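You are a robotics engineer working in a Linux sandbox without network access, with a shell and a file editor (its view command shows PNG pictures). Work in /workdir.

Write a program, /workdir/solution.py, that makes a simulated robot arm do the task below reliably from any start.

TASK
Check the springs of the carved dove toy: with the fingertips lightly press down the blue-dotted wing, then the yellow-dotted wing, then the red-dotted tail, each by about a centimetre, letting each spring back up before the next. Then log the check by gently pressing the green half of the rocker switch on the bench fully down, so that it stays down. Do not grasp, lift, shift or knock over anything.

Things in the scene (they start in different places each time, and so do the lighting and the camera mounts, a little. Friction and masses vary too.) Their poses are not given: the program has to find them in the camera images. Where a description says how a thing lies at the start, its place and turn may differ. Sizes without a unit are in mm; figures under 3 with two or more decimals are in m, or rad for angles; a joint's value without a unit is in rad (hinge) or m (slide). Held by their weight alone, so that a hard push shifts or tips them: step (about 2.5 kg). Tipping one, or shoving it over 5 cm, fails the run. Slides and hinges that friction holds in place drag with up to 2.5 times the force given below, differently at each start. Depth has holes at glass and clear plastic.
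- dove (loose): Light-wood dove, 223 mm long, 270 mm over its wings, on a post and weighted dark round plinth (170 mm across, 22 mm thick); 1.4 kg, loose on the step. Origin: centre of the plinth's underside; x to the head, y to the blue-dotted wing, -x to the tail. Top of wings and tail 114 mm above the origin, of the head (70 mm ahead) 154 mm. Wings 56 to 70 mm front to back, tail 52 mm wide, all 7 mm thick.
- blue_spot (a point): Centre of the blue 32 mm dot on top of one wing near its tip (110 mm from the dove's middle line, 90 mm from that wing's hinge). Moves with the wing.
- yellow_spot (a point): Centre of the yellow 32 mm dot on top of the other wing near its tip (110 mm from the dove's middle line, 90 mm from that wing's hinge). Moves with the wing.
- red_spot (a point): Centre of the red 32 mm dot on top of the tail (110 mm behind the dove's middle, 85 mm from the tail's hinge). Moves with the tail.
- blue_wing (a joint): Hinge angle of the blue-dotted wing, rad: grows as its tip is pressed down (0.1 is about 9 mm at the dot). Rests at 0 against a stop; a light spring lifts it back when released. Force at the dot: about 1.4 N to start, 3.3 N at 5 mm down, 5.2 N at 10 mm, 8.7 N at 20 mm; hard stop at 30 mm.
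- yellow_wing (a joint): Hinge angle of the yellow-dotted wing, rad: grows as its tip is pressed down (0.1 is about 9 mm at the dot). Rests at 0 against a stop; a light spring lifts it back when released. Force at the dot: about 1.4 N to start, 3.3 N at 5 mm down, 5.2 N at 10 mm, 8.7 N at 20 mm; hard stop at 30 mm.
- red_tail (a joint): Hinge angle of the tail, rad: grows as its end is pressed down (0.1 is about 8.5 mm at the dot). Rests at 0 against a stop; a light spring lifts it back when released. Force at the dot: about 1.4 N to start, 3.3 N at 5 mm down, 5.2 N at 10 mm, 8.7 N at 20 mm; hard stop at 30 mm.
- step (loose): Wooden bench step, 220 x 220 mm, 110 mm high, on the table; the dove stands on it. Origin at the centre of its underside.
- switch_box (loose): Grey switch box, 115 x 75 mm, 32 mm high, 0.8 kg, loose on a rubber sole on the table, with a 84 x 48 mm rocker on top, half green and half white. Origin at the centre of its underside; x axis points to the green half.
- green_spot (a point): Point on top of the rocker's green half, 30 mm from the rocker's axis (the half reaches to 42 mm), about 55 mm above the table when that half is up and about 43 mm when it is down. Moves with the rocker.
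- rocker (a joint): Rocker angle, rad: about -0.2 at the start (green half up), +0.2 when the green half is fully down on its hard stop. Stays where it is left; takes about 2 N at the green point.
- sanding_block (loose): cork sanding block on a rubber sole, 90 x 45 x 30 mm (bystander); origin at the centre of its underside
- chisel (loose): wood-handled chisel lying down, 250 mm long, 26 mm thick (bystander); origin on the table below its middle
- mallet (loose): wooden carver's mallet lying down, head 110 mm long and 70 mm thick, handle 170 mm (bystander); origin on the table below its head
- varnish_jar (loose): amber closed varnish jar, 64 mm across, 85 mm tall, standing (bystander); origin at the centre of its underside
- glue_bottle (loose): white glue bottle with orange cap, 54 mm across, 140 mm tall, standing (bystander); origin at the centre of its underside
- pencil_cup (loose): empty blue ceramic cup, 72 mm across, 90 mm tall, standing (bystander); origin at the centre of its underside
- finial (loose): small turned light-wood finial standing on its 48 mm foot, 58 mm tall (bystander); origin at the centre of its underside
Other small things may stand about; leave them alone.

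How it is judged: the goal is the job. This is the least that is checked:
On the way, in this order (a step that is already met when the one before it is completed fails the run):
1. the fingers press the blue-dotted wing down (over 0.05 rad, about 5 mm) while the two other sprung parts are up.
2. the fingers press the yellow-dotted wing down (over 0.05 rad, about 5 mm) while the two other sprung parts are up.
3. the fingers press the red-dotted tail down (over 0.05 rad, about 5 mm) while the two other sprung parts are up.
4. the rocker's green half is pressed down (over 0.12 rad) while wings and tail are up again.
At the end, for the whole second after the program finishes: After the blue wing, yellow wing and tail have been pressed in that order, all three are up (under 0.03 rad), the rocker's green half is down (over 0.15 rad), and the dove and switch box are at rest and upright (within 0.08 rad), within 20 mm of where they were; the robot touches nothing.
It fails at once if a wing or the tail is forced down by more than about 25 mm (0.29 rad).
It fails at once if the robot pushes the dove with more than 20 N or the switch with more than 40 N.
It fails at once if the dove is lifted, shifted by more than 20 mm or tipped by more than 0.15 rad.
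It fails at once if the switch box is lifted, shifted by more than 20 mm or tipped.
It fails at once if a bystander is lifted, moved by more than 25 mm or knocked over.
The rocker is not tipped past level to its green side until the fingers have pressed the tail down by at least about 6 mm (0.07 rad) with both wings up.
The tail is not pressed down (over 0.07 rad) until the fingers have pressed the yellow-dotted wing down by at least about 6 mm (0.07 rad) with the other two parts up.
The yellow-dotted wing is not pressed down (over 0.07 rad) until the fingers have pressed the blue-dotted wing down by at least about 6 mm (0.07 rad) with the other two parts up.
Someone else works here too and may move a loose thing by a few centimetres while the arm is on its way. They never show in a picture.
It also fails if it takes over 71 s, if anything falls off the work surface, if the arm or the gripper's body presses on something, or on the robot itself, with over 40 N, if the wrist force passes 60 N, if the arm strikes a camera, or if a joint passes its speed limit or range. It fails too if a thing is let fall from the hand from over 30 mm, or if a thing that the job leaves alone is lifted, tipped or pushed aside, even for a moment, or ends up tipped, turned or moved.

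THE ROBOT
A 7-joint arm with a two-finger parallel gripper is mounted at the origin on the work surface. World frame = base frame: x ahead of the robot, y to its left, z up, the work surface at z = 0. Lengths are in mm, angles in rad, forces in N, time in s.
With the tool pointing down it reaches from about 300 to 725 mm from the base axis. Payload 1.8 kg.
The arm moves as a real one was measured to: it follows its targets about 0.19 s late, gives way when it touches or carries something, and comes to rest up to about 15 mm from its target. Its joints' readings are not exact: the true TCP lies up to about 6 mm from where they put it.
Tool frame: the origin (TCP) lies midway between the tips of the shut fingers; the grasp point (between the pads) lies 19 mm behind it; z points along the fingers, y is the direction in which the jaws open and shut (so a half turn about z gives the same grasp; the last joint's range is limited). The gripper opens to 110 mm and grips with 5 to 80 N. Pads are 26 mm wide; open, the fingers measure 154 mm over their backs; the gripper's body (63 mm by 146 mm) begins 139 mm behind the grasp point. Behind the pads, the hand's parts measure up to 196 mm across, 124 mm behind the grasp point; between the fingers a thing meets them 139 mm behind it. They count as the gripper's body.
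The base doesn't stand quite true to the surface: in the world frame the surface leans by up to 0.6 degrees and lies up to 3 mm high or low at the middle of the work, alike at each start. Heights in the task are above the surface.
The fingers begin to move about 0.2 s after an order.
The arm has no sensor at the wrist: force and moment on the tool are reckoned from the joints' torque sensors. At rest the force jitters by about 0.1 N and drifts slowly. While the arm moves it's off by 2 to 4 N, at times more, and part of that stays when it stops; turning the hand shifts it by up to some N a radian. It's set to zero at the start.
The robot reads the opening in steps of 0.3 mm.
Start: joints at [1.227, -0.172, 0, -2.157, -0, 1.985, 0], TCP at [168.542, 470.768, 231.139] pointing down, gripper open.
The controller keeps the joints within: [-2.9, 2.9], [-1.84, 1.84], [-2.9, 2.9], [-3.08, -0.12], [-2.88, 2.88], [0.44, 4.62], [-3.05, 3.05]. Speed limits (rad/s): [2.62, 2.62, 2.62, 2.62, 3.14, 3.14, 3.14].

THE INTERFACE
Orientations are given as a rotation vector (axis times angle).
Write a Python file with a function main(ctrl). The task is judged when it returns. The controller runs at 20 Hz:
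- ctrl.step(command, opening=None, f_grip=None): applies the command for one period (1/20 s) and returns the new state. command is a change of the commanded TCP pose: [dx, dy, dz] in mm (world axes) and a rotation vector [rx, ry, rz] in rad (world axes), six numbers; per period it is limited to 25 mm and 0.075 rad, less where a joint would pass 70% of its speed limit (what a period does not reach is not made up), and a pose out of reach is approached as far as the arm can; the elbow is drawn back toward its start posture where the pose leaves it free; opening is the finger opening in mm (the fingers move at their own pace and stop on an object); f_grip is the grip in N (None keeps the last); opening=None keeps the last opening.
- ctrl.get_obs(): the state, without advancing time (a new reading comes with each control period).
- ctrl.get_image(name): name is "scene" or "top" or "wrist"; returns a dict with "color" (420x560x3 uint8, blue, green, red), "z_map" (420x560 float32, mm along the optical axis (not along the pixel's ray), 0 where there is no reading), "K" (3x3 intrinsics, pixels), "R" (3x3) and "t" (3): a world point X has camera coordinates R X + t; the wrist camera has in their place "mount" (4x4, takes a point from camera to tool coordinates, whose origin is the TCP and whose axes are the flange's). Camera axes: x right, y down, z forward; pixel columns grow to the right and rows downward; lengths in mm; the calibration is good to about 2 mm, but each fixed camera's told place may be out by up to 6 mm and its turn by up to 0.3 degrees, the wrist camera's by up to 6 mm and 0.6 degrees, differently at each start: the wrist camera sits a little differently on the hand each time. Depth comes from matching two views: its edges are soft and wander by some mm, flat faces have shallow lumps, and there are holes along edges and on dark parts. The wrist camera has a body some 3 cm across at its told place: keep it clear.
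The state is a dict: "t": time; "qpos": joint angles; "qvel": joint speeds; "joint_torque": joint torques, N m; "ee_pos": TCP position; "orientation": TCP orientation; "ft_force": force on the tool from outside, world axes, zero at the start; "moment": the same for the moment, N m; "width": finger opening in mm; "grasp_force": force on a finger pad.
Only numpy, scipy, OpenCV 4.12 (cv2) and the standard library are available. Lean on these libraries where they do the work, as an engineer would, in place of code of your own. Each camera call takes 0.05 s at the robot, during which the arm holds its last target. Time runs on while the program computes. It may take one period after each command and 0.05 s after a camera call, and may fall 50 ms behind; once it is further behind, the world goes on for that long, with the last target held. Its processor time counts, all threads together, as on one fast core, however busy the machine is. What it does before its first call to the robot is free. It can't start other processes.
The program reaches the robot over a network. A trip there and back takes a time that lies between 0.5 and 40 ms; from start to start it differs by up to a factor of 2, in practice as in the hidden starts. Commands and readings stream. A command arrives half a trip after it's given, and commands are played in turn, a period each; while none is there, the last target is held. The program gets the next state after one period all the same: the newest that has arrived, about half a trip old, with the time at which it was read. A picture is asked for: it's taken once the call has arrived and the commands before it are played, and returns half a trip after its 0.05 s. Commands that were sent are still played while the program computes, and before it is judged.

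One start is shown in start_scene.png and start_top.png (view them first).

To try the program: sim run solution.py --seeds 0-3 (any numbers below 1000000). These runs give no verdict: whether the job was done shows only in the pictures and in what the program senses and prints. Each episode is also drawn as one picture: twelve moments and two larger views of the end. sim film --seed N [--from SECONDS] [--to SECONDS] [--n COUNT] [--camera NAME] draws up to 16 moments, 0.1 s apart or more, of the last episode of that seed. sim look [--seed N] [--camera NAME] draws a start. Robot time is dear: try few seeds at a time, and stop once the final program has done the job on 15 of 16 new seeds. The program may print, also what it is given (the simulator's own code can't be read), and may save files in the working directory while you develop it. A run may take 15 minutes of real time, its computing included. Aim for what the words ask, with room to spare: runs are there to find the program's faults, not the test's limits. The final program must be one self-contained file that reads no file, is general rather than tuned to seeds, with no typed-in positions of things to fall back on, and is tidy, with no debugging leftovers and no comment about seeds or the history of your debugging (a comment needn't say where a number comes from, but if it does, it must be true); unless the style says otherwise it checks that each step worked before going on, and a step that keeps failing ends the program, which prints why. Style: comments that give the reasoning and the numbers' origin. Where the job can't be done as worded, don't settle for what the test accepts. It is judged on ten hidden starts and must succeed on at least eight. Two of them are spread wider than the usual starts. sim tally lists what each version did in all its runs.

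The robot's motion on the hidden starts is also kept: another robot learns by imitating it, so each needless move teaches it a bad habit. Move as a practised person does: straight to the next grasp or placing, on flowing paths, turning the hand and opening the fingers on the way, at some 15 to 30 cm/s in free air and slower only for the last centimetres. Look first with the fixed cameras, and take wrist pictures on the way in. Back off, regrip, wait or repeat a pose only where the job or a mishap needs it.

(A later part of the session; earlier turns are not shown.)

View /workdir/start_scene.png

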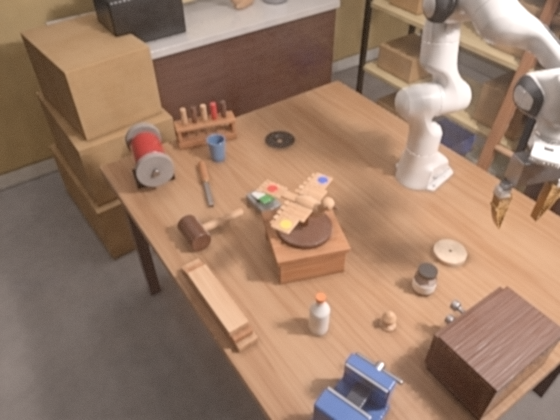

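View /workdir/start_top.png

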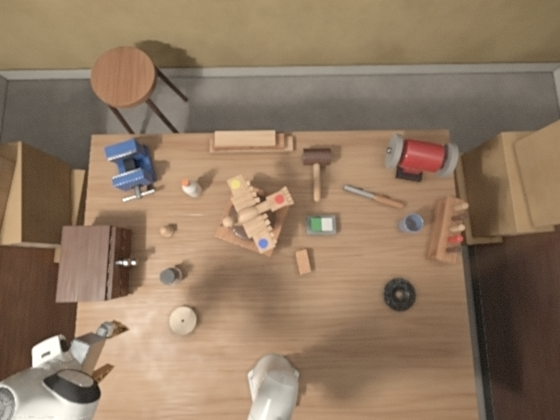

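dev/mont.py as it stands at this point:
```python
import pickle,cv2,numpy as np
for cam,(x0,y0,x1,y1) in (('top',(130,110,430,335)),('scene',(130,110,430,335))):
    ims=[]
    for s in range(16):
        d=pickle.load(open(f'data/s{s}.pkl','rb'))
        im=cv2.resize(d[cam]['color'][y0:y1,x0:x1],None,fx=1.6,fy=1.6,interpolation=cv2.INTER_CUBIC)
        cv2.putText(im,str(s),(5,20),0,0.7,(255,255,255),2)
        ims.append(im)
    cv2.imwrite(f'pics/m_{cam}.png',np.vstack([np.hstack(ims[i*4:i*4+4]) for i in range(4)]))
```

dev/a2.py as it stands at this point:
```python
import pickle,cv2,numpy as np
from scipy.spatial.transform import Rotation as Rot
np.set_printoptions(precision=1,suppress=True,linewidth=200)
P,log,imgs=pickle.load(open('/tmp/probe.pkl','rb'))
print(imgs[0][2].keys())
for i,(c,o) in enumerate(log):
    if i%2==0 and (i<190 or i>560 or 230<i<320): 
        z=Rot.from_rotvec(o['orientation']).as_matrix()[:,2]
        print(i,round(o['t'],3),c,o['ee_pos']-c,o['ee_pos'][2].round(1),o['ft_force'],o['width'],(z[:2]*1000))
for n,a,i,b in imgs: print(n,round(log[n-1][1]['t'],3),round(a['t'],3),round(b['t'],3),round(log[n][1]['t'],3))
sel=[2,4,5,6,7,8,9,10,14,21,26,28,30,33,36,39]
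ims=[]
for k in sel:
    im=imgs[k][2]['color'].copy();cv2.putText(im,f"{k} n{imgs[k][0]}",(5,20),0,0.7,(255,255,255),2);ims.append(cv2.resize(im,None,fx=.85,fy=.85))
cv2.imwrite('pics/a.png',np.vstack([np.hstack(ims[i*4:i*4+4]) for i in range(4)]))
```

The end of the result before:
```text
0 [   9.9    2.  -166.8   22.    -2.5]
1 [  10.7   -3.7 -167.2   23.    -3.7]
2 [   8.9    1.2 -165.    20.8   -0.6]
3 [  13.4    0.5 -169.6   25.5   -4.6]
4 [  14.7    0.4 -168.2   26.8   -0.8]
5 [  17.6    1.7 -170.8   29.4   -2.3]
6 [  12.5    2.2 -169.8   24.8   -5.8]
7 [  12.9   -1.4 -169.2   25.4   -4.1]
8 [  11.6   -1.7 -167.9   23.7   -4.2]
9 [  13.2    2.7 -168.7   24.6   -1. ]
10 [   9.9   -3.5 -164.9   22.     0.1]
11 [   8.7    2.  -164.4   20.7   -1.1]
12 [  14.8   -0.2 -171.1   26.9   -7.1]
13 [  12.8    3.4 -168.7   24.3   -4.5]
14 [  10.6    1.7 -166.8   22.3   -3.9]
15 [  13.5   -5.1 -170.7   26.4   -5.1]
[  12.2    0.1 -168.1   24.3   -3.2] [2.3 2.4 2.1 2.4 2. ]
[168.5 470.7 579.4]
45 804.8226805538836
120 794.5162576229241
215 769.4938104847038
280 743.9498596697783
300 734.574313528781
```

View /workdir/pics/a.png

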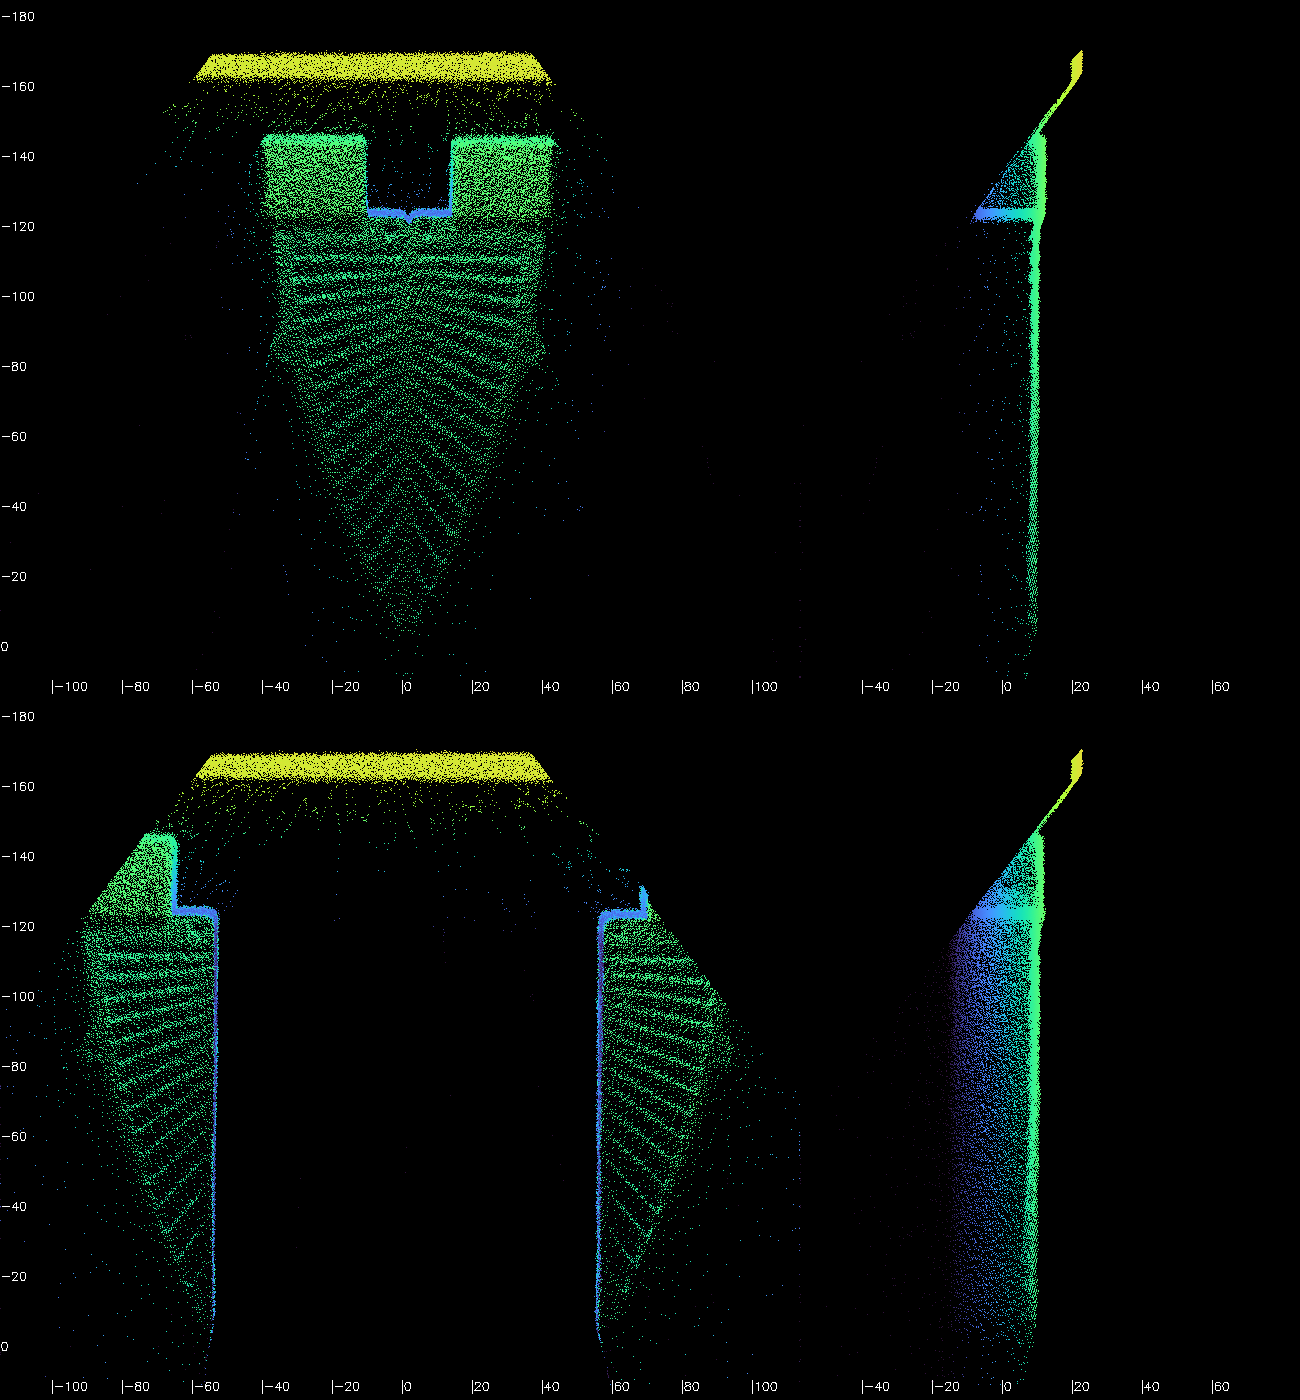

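```bash
cd /workdir; cat > solution.py <<'E'
"""Check the dove's three springs with the shut fingertips, then press the rocker switch.

The fixed cameras find the dove and the switch. On the way to each, the wrist camera
measures the target again relative to the fingertips, which removes the errors of the
cameras and of the joint readings and notices a thing that was moved. The arm is soft
and late, so it is steered by its measured position. Every press and every spring-back
is checked in a wrist picture. Units: mm, rad, N, s.
"""
from collections import deque, namedtuple

import cv2
import numpy as np
from scipy.optimize import least_squares
from scipy.spatial.transform import Rotation

cv2.setNumThreads(1)  # processor time counts over all threads, so more gain nothing

# ---- The things, from the task's description ----
WING_TOP = 110 + 114  # step, plus the wings' height on the dove
DOT_RADIUS = 16
DOT_AT = {"blue": (0, 110), "yellow": (0, -110), "red": (-110, 0)}  # in the dove's frame
DOT_LEVER = {"blue": 90, "yellow": 90, "red": 85}  # hinge to dot
DOVE_RADIUS = 170  # holds the whole bird: 270 over the wings, 223 long
GREEN_HALF = np.array([42, 48])  # length from the rocker's axis, and width
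GREEN_TOP = 53  # middle of the raised green half; the spot further out is at 55
GREEN_LEVER = 28  # nearly the given spot (30), with a little more room to the edge
ROCKER_STOP = 0.2

# ---- The hand ----
PAD_HALF = 13  # the shut tips are an edge 26 long, along the tool's x
FINGER_FACE_X = 11.6  # the fingers' ribbed side in wrist depth maps, mean over starts
FINGER_ROOT_Z = -122.0  # the flat face at their root, likewise
HAND_BEHIND = 143  # the hand's wide parts begin this far behind the tips (124 + 19)
# Boxes that hold the shut hand: (middle x, half x, half y, start behind the tips).
HAND_BOXES = ((0, PAD_HALF, 12, 0),  # tips
              (0, PAD_HALF, 42, 20),  # fingers, as wide as the wrist camera sees them
              (0, 32, 98, HAND_BEHIND),  # body: 63 thick, up to 196 across
              (68, 25, 30, 200))  # wrist camera, round its told place
DOWN = Rotation.from_rotvec([np.pi, 0, 0])

# ---- Motion ----
DT = 0.05
LAG = 0.22  # the arm's 0.19 s, plus a typical network trip
SPEED, CLIMB, ACCEL = 260, 200, 800
TURN_RATE, TURN_ACCEL = 1.1, 3.0  # below the controller's 1.5 rad/s
GAIN = 4.0  # speed per mm still to go, 1/s: brakes smoothly over the last 8 cm
CRUISE = WING_TOP + 62  # the dove's head tops the wings by 40
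SLOW_GAP = 8  # the slow press starts this far above the surface
PRESS_SPEED = 28

# ---- Pressing ----
DEPTH = 10.0  # "about a centimetre", at the dot
DEPTH_MIN = 8.0  # less than this is not a good press
UP_WITHIN = 2.5  # a part is up again within 0.03 rad, 2.5 mm at the dot
YIELD = 0.6  # measured: on a spring the tips travel this share of the command
FORCE_LIMIT = 12  # over twice a 10 mm press (5.2 N), well under the dove's 20 N
ROCKER_DOWN = 0.17  # the stop, less what the table's and the camera's lean can fake
TRIES = 3

# Hue (0..180) and least saturation of the paints, wide round what the cameras show.
PAINTS = {"blue": (100, 135, 55), "red": (168, 7, 95), "green": (45, 90, 45)}

View = namedtuple("View", "hsv points valid hidden")


class Failure(Exception):
    """The job cannot go on."""


class Mishap(Exception):
    """A try went wrong; another may work."""


def unit(angle):
    return np.array([np.cos(angle), np.sin(angle)])


def direction(xy):
    return np.arctan2(xy[1], xy[0])


def turned(xy, angle):
    c, s = unit(angle)
    return np.asarray(xy) @ np.array([[c, s], [-s, c]])


def capped(vector, limit):
    return vector * min(1.0, limit / max(np.linalg.norm(vector), 1e-9))


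def approach(error, top_speed):
    """Velocity that closes an error: top speed when far, easing off when near."""
    size = max(np.linalg.norm(error), 1e-9)
    return error / size * top_speed * np.tanh(GAIN * size / top_speed)


# ======================================================================== seeing

def cloud(image, rotation, origin):
    """Every pixel's 3D point, in the frame in which the camera has the given pose."""
    z = image["z_map"]
    v, u = np.indices(z.shape, np.float32)
    to_frame = np.c_[rotation @ np.linalg.inv(image["K"]), origin]
    return cv2.transform(cv2.merge([u * z, v * z, z]), to_frame)


def make_view(image, rotation, origin, hidden):
    hsv = cv2.cvtColor(cv2.blur(image["color"], (2, 2)), cv2.COLOR_BGR2HSV)
    return View(hsv, cloud(image, rotation, origin), (image["z_map"] > 0) & ~hidden, hidden)


def fixed_view(ctrl, name):
    image = ctrl.get_image(name)
    rotation = np.asarray(image["R"]).T
    return make_view(image, rotation, -rotation @ image["t"], np.zeros(image["z_map"].shape, bool))


def calibrate_wrist(image):
    """The wrist camera's true place on the hand, and the pixels that the hand hides.

    The told place may be 6 mm out, too much for a 10 mm press. But the camera sees the
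    shut fingers, whose place in the tool frame is known: their side gives x, their
    symmetry y, and the face at their root z.
    """
    mount = np.asarray(image["mount"])
    x, y, z = cv2.split(cloud(image, mount[:3, :3], mount[:3, 3]))
    hand = (image["z_map"] > 0) & (z < 8)
    side = hand & (z > -75) & (z < -30)
    if side.sum() < 500:
        raise Failure("the wrist camera does not see the fingers")
    face = np.median(x[side])
    middle = np.mean(np.percentile(y[side & (abs(x - face) < 3)], [3, 97]))
    root = hand & (abs(y - middle) < 8) & (x < face - 4) & (abs(z - FINGER_ROOT_Z) < 12)
    error = np.array([face - FINGER_FACE_X, middle, np.median(z[root]) - FINGER_ROOT_Z])

    # The mask is grown by the width of the depth map's soft edges, and takes in the
    # picture's border: an outline that ends at either is not the thing's own.
    mask = cv2.morphologyEx(hand.astype(np.uint8), cv2.MORPH_CLOSE, np.ones((5, 5)))
    mask[[0, -1]] = mask[:, [0, -1]] = 1
    return mount[:3, 3] - error, cv2.dilate(mask, np.ones((7, 7))) > 0


def zone(view, centre, radius, height, tolerance):
    """Mask of the pixels in a flat, upright box round a place."""
    middle, half = np.r_[centre[:2], height], np.array([radius, radius, tolerance], float)
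    return (cv2.inRange(view.points, middle - half, middle + half) > 0) & view.valid


def painted(view, colour, where):
    """Mask of one paint within the mask `where`."""
    hue, saturation = view.hsv[..., 0], view.hsv[..., 1]
    if colour == "yellow":
        # Yellow is only some 9 hue steps from the light wood round it, and the light's
        # colour shifts both, so it is told from that wood, half way between the two.
        low, high, least = np.median(hue[where]) + 5, 45, 60
    else:
        low, high, least = PAINTS[colour]
    within = (hue >= low) & (hue <= high) if low < high else (hue >= low) | (hue <= high)
    return where & within & (saturation >= least)


def blobs(mask, least_pixels):
    """The masks of the few largest patches, largest first, with depth holes filled."""
    mask = cv2.morphologyEx(mask.astype(np.uint8), cv2.MORPH_CLOSE, np.ones((3, 3)))
    _, labels, stats, _ = cv2.connectedComponentsWithStats(mask)
    areas = stats[1:, cv2.CC_STAT_AREA]
    return [labels == i + 1 for i in np.argsort(-areas)[:4] if areas[i] >= least_pixels]


def outline(view, blob):
    """World xy of a patch's own edge, leaving out where the hand cuts it off."""
    contours, _ = cv2.findContours(blob.astype(np.uint8), cv2.RETR_EXTERNAL, cv2.CHAIN_APPROX_NONE)
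    u, v = max(contours, key=len)[:, 0].T
    cut = cv2.dilate(view.hidden.astype(np.uint8), np.ones((3, 3)))[v, u] > 0
    return view.points[v, u, :2][view.valid[v, u] & ~cut].astype(float)


def fit_outline(misfit, start):
    """Fit a shape of known size to edge points; None unless most lie within 2 mm of it."""
    fit = least_squares(misfit, start, loss="soft_l1", xtol=1e-4, max_nfev=20)
    return fit.x if np.percentile(abs(misfit(fit.x)), 70) < 2 else None


def fit_plane(points):
    """Middle and slope (dz/dx, dz/dy) of a flat face, refitted without stray points."""
    keep = np.ones(len(points), bool)
    for _ in range(3):
        middle = points[keep].mean(0)
        offset = points - middle
        slope = np.linalg.lstsq(offset[keep, :2], offset[keep, 2], rcond=None)[0]
        miss = abs(offset[:, 2] - offset[:, :2] @ slope)
        keep = miss <= 2.5 * np.median(miss)
    return middle, slope


def dove_pose(dots):
    """Middle, heading and worst misfit of the dove that best fits two or three dots."""
    model = np.array([DOT_AT[colour] for colour in dots], float)
    seen = np.array([point[:2] for point in dots.values()], float)
    m, s = model - model.mean(0), seen - seen.mean(0)
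    heading = np.arctan2(np.sum(m[:, 0] * s[:, 1] - m[:, 1] * s[:, 0]), np.sum(m * s))
    misfit = np.linalg.norm(turned(m, heading) - s, axis=1).max()
    return seen.mean(0) - turned(model.mean(0), heading), heading, misfit


def workspace(view, height, tolerance):
    """Pixels at a height, on the part of the bench that the arm can reach."""
    return zone(view, (0, 0), 800, height, tolerance) & (view.points[..., 0] > 0)


class Dove:
    """Where the dove stands. Its wings and tail are `Part`s."""

    def __init__(self, middle, heading):
        self.middle, self.heading = middle, heading
        self.top = WING_TOP

    @classmethod
    def find(cls, view):
        """From a fixed camera, by blue and red: from so far, yellow is lost in the wood."""
        level = workspace(view, WING_TOP, 25)
        blues, reds = ([np.median(view.points[blob & level], axis=0)
                        for blob in blobs(painted(view, colour, level), 4)]
                       for colour in ("blue", "red"))
        poses = [dove_pose({"blue": blue, "red": red}) for blue in blues for red in reds]
        best = min(poses, key=lambda pose: pose[2], default=None)
        return cls(*best[:2]) if best is not None and best[2] < 8 else None

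    def dot(self, colour):
        return self.middle + turned(DOT_AT[colour], self.heading)

    def measure_dot(self, view, colour):
        """A dot's centre in a wrist view. A circle fit finds it even when half hidden."""
        near = zone(view, self.dot(colour), 110, self.top, 15)  # it may have been moved
        if not near.any():
            return None
        for blob in blobs(painted(view, colour, near), 100):
            edge, inside = outline(view, blob), view.points[blob & near].mean(0)
            if len(edge) < 30:  # under a quarter of the rim
                continue
            centre = fit_outline(lambda c: np.linalg.norm(edge - c, axis=1) - DOT_RADIUS,
                                 inside[:2].astype(float))
            if centre is not None:
                return np.r_[centre, inside[2]]
        return None

    def update(self, view, wanted):
        """Correct the pose from a wrist view; True if that fixes the wanted dot's place."""
        dots = {colour: self.measure_dot(view, colour) for colour in DOT_AT}
        dots = {colour: point for colour, point in dots.items() if point is not None}
        if len(dots) >= 2:
            middle, heading, misfit = dove_pose(dots)
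            if misfit > 5:
                return False
            self.middle, self.heading = middle, heading
        if dots:
            anchor = wanted if wanted in dots else next(iter(dots))
            self.middle = self.middle + dots[anchor][:2] - self.dot(anchor)
            self.top = dots[anchor][2]
        return wanted in dots or len(dots) >= 2


class Part:
    """A wing or the tail, as a target for the fingertips."""

    def __init__(self, dove, colour):
        self.dove, self.colour, self.lever = dove, colour, DOT_LEVER[colour]
        self.name = colour + (" tail" if colour == "red" else " wing")

    def spot(self):
        return np.r_[self.dove.dot(self.colour), self.dove.top]

    def update(self, view):
        return self.dove.update(view, self.colour)

    def local(self, points):
        """Points as (distance from the hinge, distance from the part's middle line)."""
        dot = self.dove.dot(self.colour)
        along, across = turned(points[:, :2] - dot, -direction(dot - self.dove.middle)).T
        return along + self.lever, across

    def drop_under(self, tips):
        """How far the dot must be down for the fingertips' corners to be where they are."""
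        along = np.maximum(self.local(tips)[0], self.lever / 2)
        return np.max((self.dove.top - tips[:, 2]) * self.lever / along)

    def drop_seen(self, view):
        """How far the dot is down, from the outer half of the part beside the fingers."""
        points = view.points[zone(view, self.spot(), 50, self.dove.top - 10, 22)]
        along, across = self.local(points)
        on = (along > self.lever / 2) & (along < self.lever + DOT_RADIUS) & (abs(across) < 20)
        if on.sum() < 40:
            raise Mishap(f"the {self.name} is not under the fingers")
        return np.median((self.dove.top - points[on, 2]) * self.lever / along[on])


class Switch:
    """The rocker's green half: its middle, its heading (white to green) and its tilt."""
    name = "switch"

    def __init__(self, middle, heading):
        self.middle, self.heading = middle, heading
        self.angle = -ROCKER_STOP
        self.touched = False

    @classmethod
    def find(cls, view):
        """From a fixed camera: a green patch at the rocker's height with white beside it."""
        level = workspace(view, GREEN_TOP, 20)
        for blob in blobs(painted(view, "green", level), 20):
            green = view.points[blob & level]
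            middle = green.mean(0)
            if np.linalg.norm(green[:, :2] - middle[:2], axis=1).max() > 50:
                continue  # too large: the half's corners are 32 from its middle
            # The white half outshines the green one; the grey box does not.
            white = (zone(view, middle, 70, middle[2] - 8, 14) & (view.hsv[..., 1] < 45)
                     & (view.hsv[..., 2] > 1.1 * np.median(view.hsv[blob, 2])))
            if white.sum() > 0.25 * len(green):
                heading = direction(middle - np.median(view.points[white], axis=0))
                return cls(np.r_[middle[:2], GREEN_TOP], heading)
        return None

    def spot(self):
        out = GREEN_LEVER - GREEN_HALF[0] / 2
        return self.middle + out * np.r_[unit(self.heading), -np.tan(self.angle)]

    def update(self, view):
        """Correct pose and tilt from a wrist view; True if the green half was seen."""
        near = zone(view, self.middle, 130, GREEN_TOP - 3, 22)
        for blob in blobs(painted(view, "green", near), 250):
            core = cv2.erode(blob.astype(np.uint8), np.ones((5, 5))) > 0  # depth edges are soft
            edge, face = outline(view, blob), view.points[core & near].astype(float)
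            if len(edge) < 40 or len(face) < 100:
                continue
            inside, slope = fit_plane(face)

            def misfit(pose):
                local = turned(edge - pose[:2], -pose[2])
                return np.max(abs(local) - GREEN_HALF / 2, axis=1)

            # The half is nearly square, so the fit needs to start the right way round:
            # until it is touched, it slopes up along its heading.
            heading = self.heading if self.touched else direction(slope)
            pose = fit_outline(misfit, np.r_[inside[:2], heading])
            if pose is not None:
                self.middle = np.r_[pose[:2], inside[2] + (pose[:2] - inside[:2]) @ slope]
                self.heading = pose[2]
                self.angle = -np.arctan(slope @ unit(self.heading))
                return True
        return False


class Obstacles:
    """What stands high enough to meet the hand, as points from a fixed camera."""

    def __init__(self, view, dove, switch):
        high = (zone(view, dove.middle, DOVE_RADIUS, 180, 100)  # 80 to 280 high
                | zone(view, switch.middle, 250, 180, 100))
        high = cv2.morphologyEx(high.astype(np.uint8), cv2.MORPH_OPEN, np.ones((2, 2))) > 0
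        points = view.points[::2, ::2][high[::2, ::2]].astype(float)
        local = turned(points[:, :2] - dove.middle, -dove.heading)
        bird = (np.linalg.norm(local, axis=1) < DOVE_RADIUS) & (points[:, 2] > WING_TOP - 25)
        self.dove, self.bird, self.rest = dove, np.c_[local, points[:, 2]][bird], points[~bird]

    def points(self):
        """The dove's points follow its latest pose."""
        xy = self.dove.middle + turned(self.bird[:, :2], self.dove.heading)
        return np.vstack([np.c_[xy, self.bird[:, 2]], self.rest])

    def floor(self, start, end):
        """Lowest tip height at which the hand passes 20 mm above all on a straight way."""
        points, way = self.points(), end - start
        share = np.clip((points[:, :2] - start) @ way / max(way @ way, 1e-9), 0, 1)
        aside = np.linalg.norm(points[:, :2] - start - np.outer(share, way), axis=1)
        # The fingers reach 42 to the side and the body 103; 20 more is kept free.
        room = np.select([aside < 62, aside < 123], [0, HAND_BEHIND], np.inf)
        return np.max(points[:, 2] + 20 - room, initial=0)

    def clearance(self, tips, yaw):
        """Least distance to the hand when it stands upright with its tips at a place."""
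        offset = self.points() - tips
        x, y = turned(offset[:, :2], -yaw).T
        gaps = [np.c_[abs(x - middle) - half_x, abs(y) - half_y, behind - offset[:, 2]]
                for middle, half_x, half_y, behind in HAND_BOXES]
        return np.linalg.norm(np.maximum(gaps, 0), axis=2).min(initial=np.inf)


def survey(ctrl):
    """Find everything from above; the scene camera is asked only for what is hidden there."""
    top = fixed_view(ctrl, "top")
    dove, switch = Dove.find(top), Switch.find(top)
    for name in ("scene", "top", "scene"):
        if dove and switch:
            break
        view = fixed_view(ctrl, name)
        dove, switch = dove or Dove.find(view), switch or Switch.find(view)
    if not (dove and switch):
        raise Failure(f"no fixed camera shows the {'switch' if dove else 'dove'}")
    return dove, switch, Obstacles(top, dove, switch)


# ======================================================================== moving

class Arm:
    """Smooth velocity control of the hand, and wrist pictures taken on the move."""

    def __init__(self, ctrl):
        self.ctrl = ctrl
        self.state = ctrl.get_obs()
        self.states = deque([self.state], maxlen=3)
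        self.sent = deque([(self.state["t"], np.zeros(3))], maxlen=12)  # summed commands
        self.aim = self.rotation()  # the commanded orientation
        self.wanted = self.aim  # the orientation to turn to
        self.velocity, self.spin = np.zeros(3), np.zeros(3)
        self.owed = 0.0  # time lost to a picture, made up by the next command
        self.camera = self.hidden = None

    def position(self):
        return np.asarray(self.state["ee_pos"])

    def rotation(self):
        return Rotation.from_rotvec(self.state["orientation"])

    def yaw(self):
        return direction(self.wanted.apply([1, 0, 0]))

    def force(self):
        return self.state["ft_force"][2]

    def pending(self):
        """The motion that was commanded but that the arm has not made yet."""
        times, sums = zip(*self.sent)
        made = [np.interp(self.state["t"] - LAG, times, axis) for axis in np.transpose(sums)]
        return sums[-1] - made

    def bound_for(self):
        """Where the tips will come to rest. Steering this removes sag without overshoot."""
        return self.position() + self.pending()

    def tip_corners(self):
        return self.position() + self.rotation().apply([[PAD_HALF, 0, 0], [-PAD_HALF, 0, 0]])

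    def face(self, spot, yaw):
        """Choose the orientation for a place: upright, but leaning out at the edge of reach.

        Upright at cruising height the elbow is straight at about 740 from the base. The
        wrist is 350 behind the tips, so this lean keeps it as if the tips were at 690.
        """
        lean = np.clip((np.linalg.norm(spot[:2]) - 690) / 350, 0, 0.3)
        axis = np.r_[unit(direction(spot) - np.pi / 2), 0]
        self.wanted = Rotation.from_rotvec(lean * axis) * Rotation.from_euler("z", yaw) * DOWN

    def step(self, velocity):
        """One period, changing towards a velocity and turning towards the wanted orientation."""
        self.velocity = self.velocity + capped(velocity - self.velocity, ACCEL * DT)
        spin = approach((self.wanted * self.aim.inv()).as_rotvec(), TURN_RATE)
        self.spin = self.spin + capped(spin - self.spin, TURN_ACCEL * DT)
        self.send(DT + self.owed)

    def send(self, duration):
        move = capped(self.velocity * duration, 22)  # within the limits for one period
        turn = capped(self.spin * duration, 0.07)
        self.owed = 0.0
        self.aim = Rotation.from_rotvec(turn) * self.aim
        self.state = self.ctrl.step(np.r_[move, turn], opening=0, f_grip=15)
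        self.states.append(self.state)
        self.sent.append((self.state["t"], self.sent[-1][1] + move))

    def halt(self, periods):
        self.velocity = np.zeros(3)
        for _ in range(periods):
            self.step(np.zeros(3))

    def look(self):
        """A wrist view in world coordinates.

        The target is held for some 70 ms during a picture. Half of that way is sent
        before it and half after, so that the arm flows through the pause.
        """
        pause = 0.07
        if self.velocity.any():
            self.send(DT + pause / 2)
        before = self.rotation()
        image = self.ctrl.get_image("wrist")
        self.state = self.ctrl.get_obs()
        self.states.append(self.state)
        self.sent.append((self.state["t"], self.sent[-1][1]))
        self.owed = pause / 2
        if self.camera is None:
            self.camera, self.hidden = calibrate_wrist(image)

        # The picture is one period older than the state that comes with it.
        times = [state["t"] - (self.state["t"] - DT) for state in self.states]
        position = np.polyfit(times, [state["ee_pos"] for state in self.states], 2)[-1]
        turn = (self.rotation() * before.inv()).as_rotvec()
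        tool = Rotation.from_rotvec(turn * -times[-2] / (times[-1] - times[-2])) * before
        return make_view(image, tool.as_matrix() @ np.asarray(image["mount"])[:3, :3],
                         position + tool.apply(self.camera), self.hidden)


# ======================================================================== the job

def periods(arm, seconds, what):
    """Count control periods, and give up on a motion that takes too long."""
    end = arm.state["t"] + seconds
    while arm.state["t"] < end:
        yield
    raise Mishap(f"{what} took too long")


def travel(arm, target, obstacles, leave_height):
    """One arc from where the tips are to just above the target, looking on the way.

    Sideways motion sets in as the tips rise from `leave_height`. The height then follows
    a funnel, 10 sqrt(distance), that ends straight down on the target. If a picture
    shows the target elsewhere the funnel moves with it, and the tips stay up until
    they are over it again.
    """
    first_look = np.linalg.norm((target.spot() - arm.position())[:2]) > 250
    sure, away, misses = False, False, 0
    for _ in periods(arm, 9, f"the way to the {target.name}"):
        spot, bound = target.spot(), arm.bound_for()
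        way = (spot - bound)[:2]
        distance, gap = np.linalg.norm(way), bound[2] - spot[2]
        if sure and distance < 6 and gap < SLOW_GAP:
            return
        if arm.velocity[2] < 0 and arm.force() > FORCE_LIMIT:
            raise Mishap(f"the fingers met something on the way to the {target.name}")

        if first_look and distance < 70:  # the arm itself is still some 12 cm off
            first_look = False
            target.update(arm.look())
        elif not sure and distance < 10 and gap < 32:  # the last moment to change course
            seen = target.update(arm.look())
            sure = seen and np.linalg.norm(target.spot() - spot) < 10
            misses += not seen
            if misses == 2:
                raise Mishap(f"the wrist camera does not show the {target.name}")

        # The funnel's mouth is 5 wide, and leads a little below the surface so that
        # the tips arrive at the speed of the press.
        height = min(CRUISE, spot[2] - 2 + 10 * np.sqrt(max(distance - 5, 0)))
        if not sure:
            height = max(height, spot[2] + 15)
        if distance > 15:
            height = max(height, obstacles.floor(bound[:2], spot[:2]))
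        free = 1.0 if away else np.clip((bound[2] - leave_height - 5) / 25, 0, 1)
        away = free == 1 or distance < 15
        arm.step(np.r_[free * approach(way, SPEED), approach(height - bound[2], CLIMB)])


def sink(arm, spot, speed):
    """One period of pressing. Sideways errors are corrected only until the tips touch."""
    bound = arm.bound_for()
    way = (spot - bound)[:2] if bound[2] > spot[2] else np.zeros(2)
    arm.step(np.r_[approach(way, speed), -speed])


def rise(arm, height):
    """Go straight up until the tips have passed a height, and leave the arm moving."""
    for _ in periods(arm, 3, "rising"):
        if arm.position()[2] >= height:
            return
        arm.step(np.r_[0, 0, approach(height + 35 - arm.bound_for()[2], CLIMB)])


def press_part(arm, part):
    """Press a wing or the tail down by DEPTH and confirm it in a picture."""
    spot, rest_force, extra = part.spot(), arm.force(), 0.0
    for _ in range(2):
        for _ in periods(arm, 3, f"pressing the {part.name}"):
            if arm.force() - rest_force > FORCE_LIMIT:
                raise Mishap(f"the {part.name} does not give way")
            if part.drop_under(arm.tip_corners() + YIELD * arm.pending()) >= DEPTH + extra:
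                break
            sink(arm, spot, PRESS_SPEED)
        arm.halt(3)
        drop = part.drop_seen(arm.look())
        if drop >= DEPTH_MIN:
            return drop, arm.force() - rest_force
        extra = min(DEPTH - drop, 6)  # 6: the most that the camera's place can be out
    raise Mishap(f"the {part.name} went down by only {drop:.1f} mm")


def check_spring(arm, part, obstacles):
    travel(arm, part, obstacles, part.spot()[2])
    drop, force = press_part(arm, part)
    return drop, force
E
cat > dev/a5.py <<'E'
import pickle,cv2,numpy as np,sys,time
sys.path.insert(0,'.')
import solution as S
np.set_printoptions(precision=1,suppress=True,linewidth=220)
R=[]
for s in range(16):
    d=pickle.load(open(f'data/s{s}.pkl','rb'));im=d['wrist'];M=im['mount'];x,y,z=cv2.split(S.cloud(im,M[:3,:3],M[:3,3]));ok=im['z_map']>0
    side=ok&(z>-75)&(z<-30)&(abs(y)>65);fx=np.median(x[side])
    root=ok&(abs(z+122)<12)&(x<fx-4)&(abs(abs(y)-62)<4)
    R.append([fx,np.median(z[root])])
    class C:
        get_image=staticmethod(lambda n:d[n])
    out=''
    for n in('top','scene'):
        t=time.process_time();v=S.fixed_view(C,n);dv,sw=S.Dove.find(v),S.Switch.find(v)
        out+=f" | {dv and (dv.middle,round(dv.heading,2))} {sw and (sw.middle[:2],round(float(sw.heading),2))} {time.process_time()-t:.3f}"
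    print(s,np.array(R[-1]),out.replace('array','').replace('np.float64','').replace('dtype=float32',''))
print(np.mean(R,0),np.std(R,0))
P,log,imgs=pickle.load(open('/tmp/probe.pkl','rb'))
for k in (2,6,10,39): print(S.calibrate_wrist(imgs[k][2])[0]-imgs[k][2]['mount'][:3,3])
E
python3 dev/a5.py
```

```text
0 [   9.5 -125.1]  | (([509.4, 112.8]), (-1.84)) (([ 629.4, -263.5], ), 0.68) 0.026 | (([500.8, 117.5]), (-1.83)) (([ 618.4, -257.4], ), 0.69) 0.024
1 [  10.3 -123.8]  | (([477.2, 237.7]), (-0.55)) (([ 382. , -221.9], ), 2.57) 0.025 | (([484.1, 234.7]), (-0.57)) (([ 393.7, -221.5], ), 2.62) 0.021
2 [   8.4 -122.5]  | (([575. , 134.2]), (-2.84)) (([ 547.7, -274.3], ), 0.3) 0.022 | (([570.2, 145.2]), (-2.85)) (([ 541.1, -259. ], ), 0.17) 0.024
3 [  12.9 -125.9]  | (([512.9,  53.1]), (-2.4)) (([ 558.8, -359.6], ), 2.42) 0.022 | (([516.9,  64.3]), (-2.41)) (([ 568.3, -346.6], ), 2.36) 0.020
4 [  14.4 -118.6]  | (([514.4,  67.2]), (-2.29)) (([ 488.4, -229.4], ), -2.96) 0.024 | (([515.7,  72.5]), (-2.28)) (([ 496.2, -226. ], ), -2.94) 0.021
5 [  17.3 -121.3]  | (([461.4, 240.3]), (-1.71)) (([ 534.2, -253.4], ), 1.17) 0.020 | (([466.2, 240.3]), (-1.69)) (([ 539.4, -251.6], ), 1.18) 0.018
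6 [  12.1 -127.5]  | (([542. , -44.6]), (-1.14)) (([ 481.2, -245.9], ), -0.22) 0.024 | (([552.2, -40.3]), (-1.14)) None 0.018
7 [  12.4 -125.1]  | (([581.8,  44.6]), (1.69)) (([ 511.3, -364.6], ), 0.41) 0.025 | (([581. ,  56.8]), (1.7)) (([ 505.1, -351.2], ), 0.35) 0.021
8 [  11.2 -125. ]  | (([567.5, 208.4]), (-0.88)) (([ 398.4, -326. ], ), -1.52) 0.021 | (([575.6, 214.9]), (-0.89)) (([ 410.4, -315.3], ), -1.41) 0.024
9 [  13. -125.]  | (([510. , 128.4]), (2.45)) (([ 473. , -323.3], ), 1.44) 0.023 | (([500.9, 131.7]), (2.45)) (([ 468.8, -319.8], ), 1.37) 0.021
10 [   9.5 -120.2]  | (([590.9,  42.8]), (1.86)) (([ 415.8, -298.7], ), 0.45) 0.021 | (([594.3,  54.2]), (1.88)) (([ 417.1, -287.2], ), 0.53) 0.023
11 [   8.3 -121.6]  | (([555.3,  52.6]), (-2.66)) (([ 429.5, -368. ], ), 2.02) 0.021 | (([559.3,  50.7]), (-2.64)) (([ 439. , -369.2], ), 2.12) 0.023
12 [  14.5 -127.3]  | (([447.4, 254. ]), (-2.25)) (([ 675. , -138.3], ), 0.28) 0.026 | (([448., 255.]), (-2.26)) (([ 675.6, -134.1], ), 0.4) 0.024
13 [  12.5 -125.3]  | (([512.6, 154.7]), (-3.01)) (([ 470.3, -203.3], ), 1.59) 0.022 | (([511.5, 161.2]), (-3.02)) (([ 469.3, -198.4], ), 1.64) 0.025
14 [  10.2 -124.4]  | (([478.4, 178.5]), (1.41)) (([ 566.4, -213.1], ), 1.47) 0.022 | (([486.6, 180.3]), (1.38)) (([ 575.5, -204.8], ), 1.55) 0.030
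15 [  13.  -126.2]  | (([551.7,  86.6]), (-1.03)) (([ 570.6, -332.8], ), 1.88) 0.018 | (([551.5,  91.8]), (-1.03)) (([ 571.8, -327.3], ), 1.88) 0.021
[  11.8 -124. ] [2.3 2.4]
[ 1.9 -2.2  2.8]
[ 1.9 -2.5  2.8]
[ 1.9 -2.3  2.7]
[ 1.9 -2.3  2.8]
```

```bash
cd /workdir; python3 - <<'E'
s=open('solution.py').read()
s=s[:s.index('# ======================================================================== the job')]
s=s.replace('''FINGER_FACE_X = 11.6  # the fingers' ribbed side in wrist depth maps, mean over starts
FINGER_ROOT_Z = -122.0  # the flat face at their root, likewise
''','''FINGER_FACE_X = 11.8  # the fingers' ribbed side in wrist depth maps, mean over starts
FINGER_ROOT_Z = -122.5  # the flat face at their root, measured from a wing being touched
''')
s=s.replace('''    def local(self, points):
''','''    def hand_yaw(self, arm, obstacles):
        """One yaw for all three parts: square to the arm, the camera on the far side."""
        return direction(self.dove.middle)

    def local(self, points):
''')
s=s.replace('''        """How far the dot is down, from the outer half of the part beside the fingers."""''','''        """How far the dot is down, from the part's outer half; NaN if that is not in view."""''')
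s=s.replace('''(along < self.lever + DOT_RADIUS) & (abs(across) < 20)
        if on.sum() < 40:
            raise Mishap(f"the {self.name} is not under the fingers")
''','''(along < self.lever + 21) & (abs(across) < 20)
        if on.sum() < 40:
            return np.nan
''')
s=s.replace('''    def update(self, view):
        """Correct pose and tilt''','''    def hand_yaw(self, arm, obstacles):
        """The yaw for the press, as a trade between three wishes.

        The tips' edge should lie along the rocker's axis, so that it keeps its lever as
        the rocker tips over; the turn should be small; and, weighing most, the hand
        should stay 50 mm from the dove and from anything else that is tall.
        """
        bottom = self.spot() - (0, 0, 12)

        def cost(turn):
            yaw = arm.yaw() + turn
            return (1.2 * abs(np.cos(yaw - self.heading)) + 0.5 * abs(turn)
                    + max(0, 50 - obstacles.clearance(bottom, yaw)) / 10)

        turns = wrapped(self.heading + np.arange(24) * np.pi / 12 - arm.yaw())
        last_joint = wrapped(direction(bottom) - arm.yaw()) - turns  # its range is 3.05
        return arm.yaw() + min(turns[abs(last_joint) < 2.5], key=cost)

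    def update(self, view):
        """Correct pose and tilt''')
s=s.replace('''def turned(''','''def wrapped(angle):
    return (angle + np.pi) % (2 * np.pi) - np.pi


def turned(''')
s=s.replace('''    def force(self):''','''    def turning(self):
        return (self.wanted * self.aim.inv()).magnitude() > 0.15

    def force(self):''')
s+='''# ======================================================================== the job

def periods(arm, seconds, what):
    """Count control periods, and give up on a motion that takes too long."""
    end = arm.state["t"] + seconds
    while arm.state["t"] < end:
        yield
    raise Mishap(f"{what} took too long")


def confirm_up(arm, part):
    """See that a part has sprung back. Only if it has not, stop and give it time."""
    for _ in range(TRIES):
        drop = part.drop_seen(arm.look())
        if drop < UP_WITHIN:
            print(f"{part.name}: sprang back to within {abs(drop):.1f} mm")
            return
        arm.halt(10)
    raise Failure(f"the {part.name} was not seen to spring back")


def travel(arm, target, obstacles, held):
    """One arc from where the tips are to just above the target, looking on the way.

    `held` is the part that the tips are still holding down, if any: moving aside and
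    turning set in as they rise from it. The height then follows a funnel, 10 sqrt(distance),
    that ends straight down on the target. If a picture shows the target elsewhere, the
    funnel moves with it, and the tips stay up until they are over it again.
    """
    yaw = target.hand_yaw(arm, obstacles)
    early_look, sure, misses = True, False, 0
    for _ in periods(arm, 9, f"the way to the {target.name}"):
        spot, bound = target.spot(), arm.bound_for()
        distance, gap = np.linalg.norm((spot - bound)[:2]), bound[2] - spot[2]
        if sure and distance < 6 and gap < SLOW_GAP:
            return
        if not held and arm.force() > FORCE_LIMIT:
            raise Mishap(f"the fingers met something on the way to the {target.name}")

        if held:
            if arm.position()[2] > held.spot()[2] + 4:
                confirm_up(arm, held)
                held = None
        elif early_look and distance < 50:  # the arm itself is still some 10 cm off
            early_look = False
            if target.update(arm.look()):
                yaw = target.hand_yaw(arm, obstacles)
        elif not sure and distance < 10 and gap < 30 and not arm.turning():
            # The last moment at which the course can change without a stop.
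            seen = target.update(arm.look())
            sure = seen and np.linalg.norm(target.spot() - spot) < 10
            misses += not seen
            if misses == 2:
                raise Mishap(f"the wrist camera does not show the {target.name}")

        spot, bound = target.spot(), arm.bound_for()
        way = (spot - bound)[:2]
        distance = np.linalg.norm(way)
        # The funnel's throat is 5 wide. It leads to just under the surface, so that the
        # tips have slowed to about the speed of the press when that takes over.
        height = min(CRUISE, spot[2] - 2 + 10 * np.sqrt(max(distance - 5, 0)))
        if not sure:
            height = max(height, spot[2] + 12)
        if distance > 15 or arm.turning():
            height = max(height, obstacles.floor(bound[:2], spot[:2]))
        free = np.clip((bound[2] - held.spot()[2] - 8) / 25, 0, 1) if held else 1
        if free > 0:
            arm.face(spot, yaw)
        arm.step(np.r_[free * approach(way, SPEED), approach(height - bound[2], CLIMB)])


def move_to(arm, goal):
    """A short straight move that ends at rest."""
    for _ in periods(arm, 4, "a short move"):
        way = goal - arm.bound_for()
        if np.linalg.norm(way) < 4:
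            arm.halt(1)
            return
        arm.step(approach(way, CLIMB))


def sink(arm, spot, speed):
    """One period of pressing. Sideways errors are corrected only until the tips touch."""
    bound = arm.bound_for()
    way = (spot - bound)[:2] if bound[2] > spot[2] else np.zeros(2)
    arm.step(np.r_[approach(way, speed), -speed])


def press_part(arm, part):
    """Press a wing or the tail down by DEPTH and confirm it in a picture.

    Depth is set by position: in motion the force reading is off by as much as the
    spring's whole force, so it serves only as a guard.
    """
    spot, rest_force, goal = part.spot(), arm.force(), DEPTH
    for _ in range(2):
        for _ in periods(arm, 3, f"pressing the {part.name}"):
            if arm.force() - rest_force > FORCE_LIMIT:
                raise Mishap(f"the {part.name} does not give way")
            if part.drop_under(arm.tip_corners() + YIELD * arm.pending()) >= goal:
                break
            sink(arm, spot, PRESS_SPEED)
        arm.halt(3)  # the arm is catching up
        drop = part.drop_seen(arm.look())
        if np.isnan(drop):
            raise Mishap(f"the {part.name} is not under the fingers")
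        if drop >= DEPTH_MIN:
            print(f"{part.name}: pressed {drop:.1f} mm with {arm.force() - rest_force:.1f} N")
            return
        goal += min(DEPTH - drop, 6)  # no calibration is out by more than 6
    raise Mishap(f"the {part.name} went down by only {drop:.1f} mm")


def press_rocker(arm, switch):
    """Press the green half on to its stop, lift off, and see that it stays there."""
    spot, rest_force, drag = switch.spot(), arm.force(), 0.0
    bottom = spot[2] - GREEN_LEVER * (np.tan(ROCKER_STOP) - np.tan(switch.angle))
    switch.touched = True
    for _ in periods(arm, 4, "pressing the rocker"):
        left, push = arm.tip_corners()[:, 2].min() - bottom, arm.force() - rest_force
        # Friction differs (2 to 5 N), so the stop shows as a rise above the force that
        # moved the rocker. The last millimetres are slow, to keep that rise small.
        if left > 2.5:
            drag = max(drag, push)
        if push > min(drag + 2, FORCE_LIMIT):
            break
        sink(arm, spot, PRESS_SPEED if left > 6 else PRESS_SPEED / 2)
    move_to(arm, np.r_[arm.position()[:2], spot[2] + 55])
    if not switch.update(arm.look()):
        raise Mishap("the wrist camera does not show the rocker after the press")
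    if switch.angle < ROCKER_DOWN:
        raise Mishap(f"the rocker stands at {switch.angle:.2f} rad")
    print(f"switch: pressed with {push:.1f} N, green half stays down at {switch.angle:.2f} rad")


def look_again(arm, target, obstacles):
    """After a mishap: up, and back from the camera's side so that the fingers hide less."""
    here = arm.position()[:2]
    back = here - 60 * unit(arm.yaw())
    height = max(target.spot()[2] + 60, obstacles.floor(here, back))
    move_to(arm, np.r_[here, height])
    move_to(arm, np.r_[back, height])
    target.update(arm.look())


def visit(arm, target, press, obstacles, held):
    """Go to a target and press it, trying again after a mishap."""
    for _ in range(TRIES):
        try:
            travel(arm, target, obstacles, held)
            press(arm, target)
            return
        except Mishap as mishap:
            print(f"mishap: {mishap}")
        held = None
        look_again(arm, target, obstacles)
    raise Failure(f"the {target.name} could not be pressed in {TRIES} tries")


def main(ctrl):
    try:
        dove, switch, obstacles = survey(ctrl)
        arm, held = Arm(ctrl), None
        for colour in ("blue", "yellow", "red"):
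            part = Part(dove, colour)
            visit(arm, part, press_part, obstacles, held)
            held = part
        visit(arm, switch, press_rocker, obstacles, held)
    except (Failure, Mishap) as reason:
        print(f"stopped: {reason}")
    else:
        print("done: three springs checked and the check logged")
'''
open('solution.py','w').write(s)
E
cat > dev/wrap.py <<'E'
import sys,pickle,time,numpy as np
sys.path.insert(0,'/workdir')
import solution as S
class Rec:
    def __init__(s,c): s.c=c;s.log=[];s.imgs=[]
    def get_obs(s): return s.c.get_obs()
    def step(s,cmd,**k):
        o=s.c.step(cmd,**k);s.log.append((np.array(cmd),o));return o
    def get_image(s,n):
        i=s.c.get_image(n);s.imgs.append((len(s.log),n,i,s.c.get_obs()));return i
np.set_printoptions(precision=1,suppress=True)
def hook(cls):
    f=cls.update
    def g(self,view):
        t=time.process_time();a=self.spot();r=f(self,view)
        print(f"   t={R.c.get_obs()['t']:.2f} {self.name} {r} spot{self.spot()} moved{self.spot()-a} tip{R.c.get_obs()['ee_pos']-self.spot()} {1000*(time.process_time()-t):.0f}ms", f"h{self.heading:.2f} a{self.angle:.3f}" if cls is S.Switch else '')
        return r
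    cls.update=g
hook(S.Part);hook(S.Switch)
ds=S.Part.drop_seen
def d2(self,view):
    r=ds(self,view);print(f"   t={R.c.get_obs()['t']:.2f} seen {r:.1f} under {self.drop_under(A[0].tip_corners()):.1f} tip{A[0].position()-self.spot()}");return r
S.Part.drop_seen=d2
A=[];ai=S.Arm.__init__
def a2(self,c): ai(self,c);A.append(self)
S.Arm.__init__=a2
V=[];mv=S.Arm.look
def l2(self):
    v=mv(self);return v
def main(ctrl):
    global R
    R=Rec(ctrl)
    try: S.main(R)
    finally:
        pickle.dump((R.log,R.imgs[:30]),open('/workdir/data/run_%d.pkl'%time.time_ns(),'wb'))
E
cat > dev/go.sh <<'E'
for s in "$@"; do sim run dev/wrap.py --seeds $s | grep -v '^1 run'; mv data/run_* data/r$s.pkl; done
E
rm data/probe.pkl; sh dev/go.sh 0
```

```text
seed 0: ran (17.48 s, 0.05 s of it while the program computed)
  peaks (forces smoothed over 0.04 s; joint_speed as a share of its limit): {'wrist_N': 8.28, 'joint_speed': 0.3}
  printed:
       t=2.50 blue wing True spot[617.1  83.4 230. ] moved[ 2.  -0.6  6. ] tip[-52.1  38.6  56.2] 24ms 
       t=3.03 blue wing True spot[615.1  81.9 229.7] moved[-2.  -1.4 -0.2] tip[-4.7  3.7 35.2] 17ms 
       t=4.32 seen 8.1 under 9.6 tip[ 1.7  2.4 -8.6]
    blue wing: pressed 8.1 mm with 3.5 N
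       t=4.90 seen 0.8 under -17.5 tip[-2.3 11.5 18.6]
    blue wing: sprang back to within 0.8 mm
       t=5.63 yellow wing True spot[404.1 139.4 230.3] moved[1.8 1.5 0.5] tip[ 54.9 -10.2  57.9] 19ms 
       t=6.12 yellow wing True spot[404.2 140.9 228.2] moved[ 0.1  1.6 -2. ] tip[-11.9  -8.5  39.7] 21ms 
       t=7.65 seen 8.3 under 9.4 tip[ 1.2 -0.4 -8. ]
    yellow wing: pressed 8.3 mm with 3.2 N
       t=8.28 seen 1.5 under -32.0 tip[21.8 10.5 29.9]
    yellow wing: sprang back to within 1.5 mm
       t=8.62 red tail True spot[538.7 219.2 229.1] moved[ 0.7 -1.   0.8] tip[-56.9 -33.4  58.4] 19ms 
       t=9.10 red tail True spot[539.6 218.4 228.9] moved[ 0.9 -0.8 -0.2] tip[-0.9  1.8 34.8] 20ms 
       t=10.58 seen 9.1 under 10.1 tip[-0.4  1.6 -9.6]
    red tail: pressed 9.1 mm with 4.2 N
       t=11.22 seen 1.0 under -16.5 tip[  9.9 -11.3  15.6]
    red tail: sprang back to within 1.0 mm
       t=12.95 switch True spot[ 636.7 -263.2   60. ] moved[ 1.4 -4.3  5.6] tip[-22.9  66.5 102.5] 16ms h0.72 a-0.186
       t=13.58 switch True spot[ 635.1 -263.7   59.6] moved[-1.7 -0.5 -0.4] tip[ 3.6  6.6 33.2] 13ms h0.72 a-0.194
       t=16.12 switch True spot[ 635.6 -263.7   48.7] moved[  0.5  -0.  -10.9] tip[11.1  0.7 63.1] 14ms h0.73 a0.191
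    switch: pressed with 8.7 N, green half stays down at 0.19 rad
    done: three springs checked and the check logged
seed 0 drawn, picture: /workdir/pics/film_20_0.png
```

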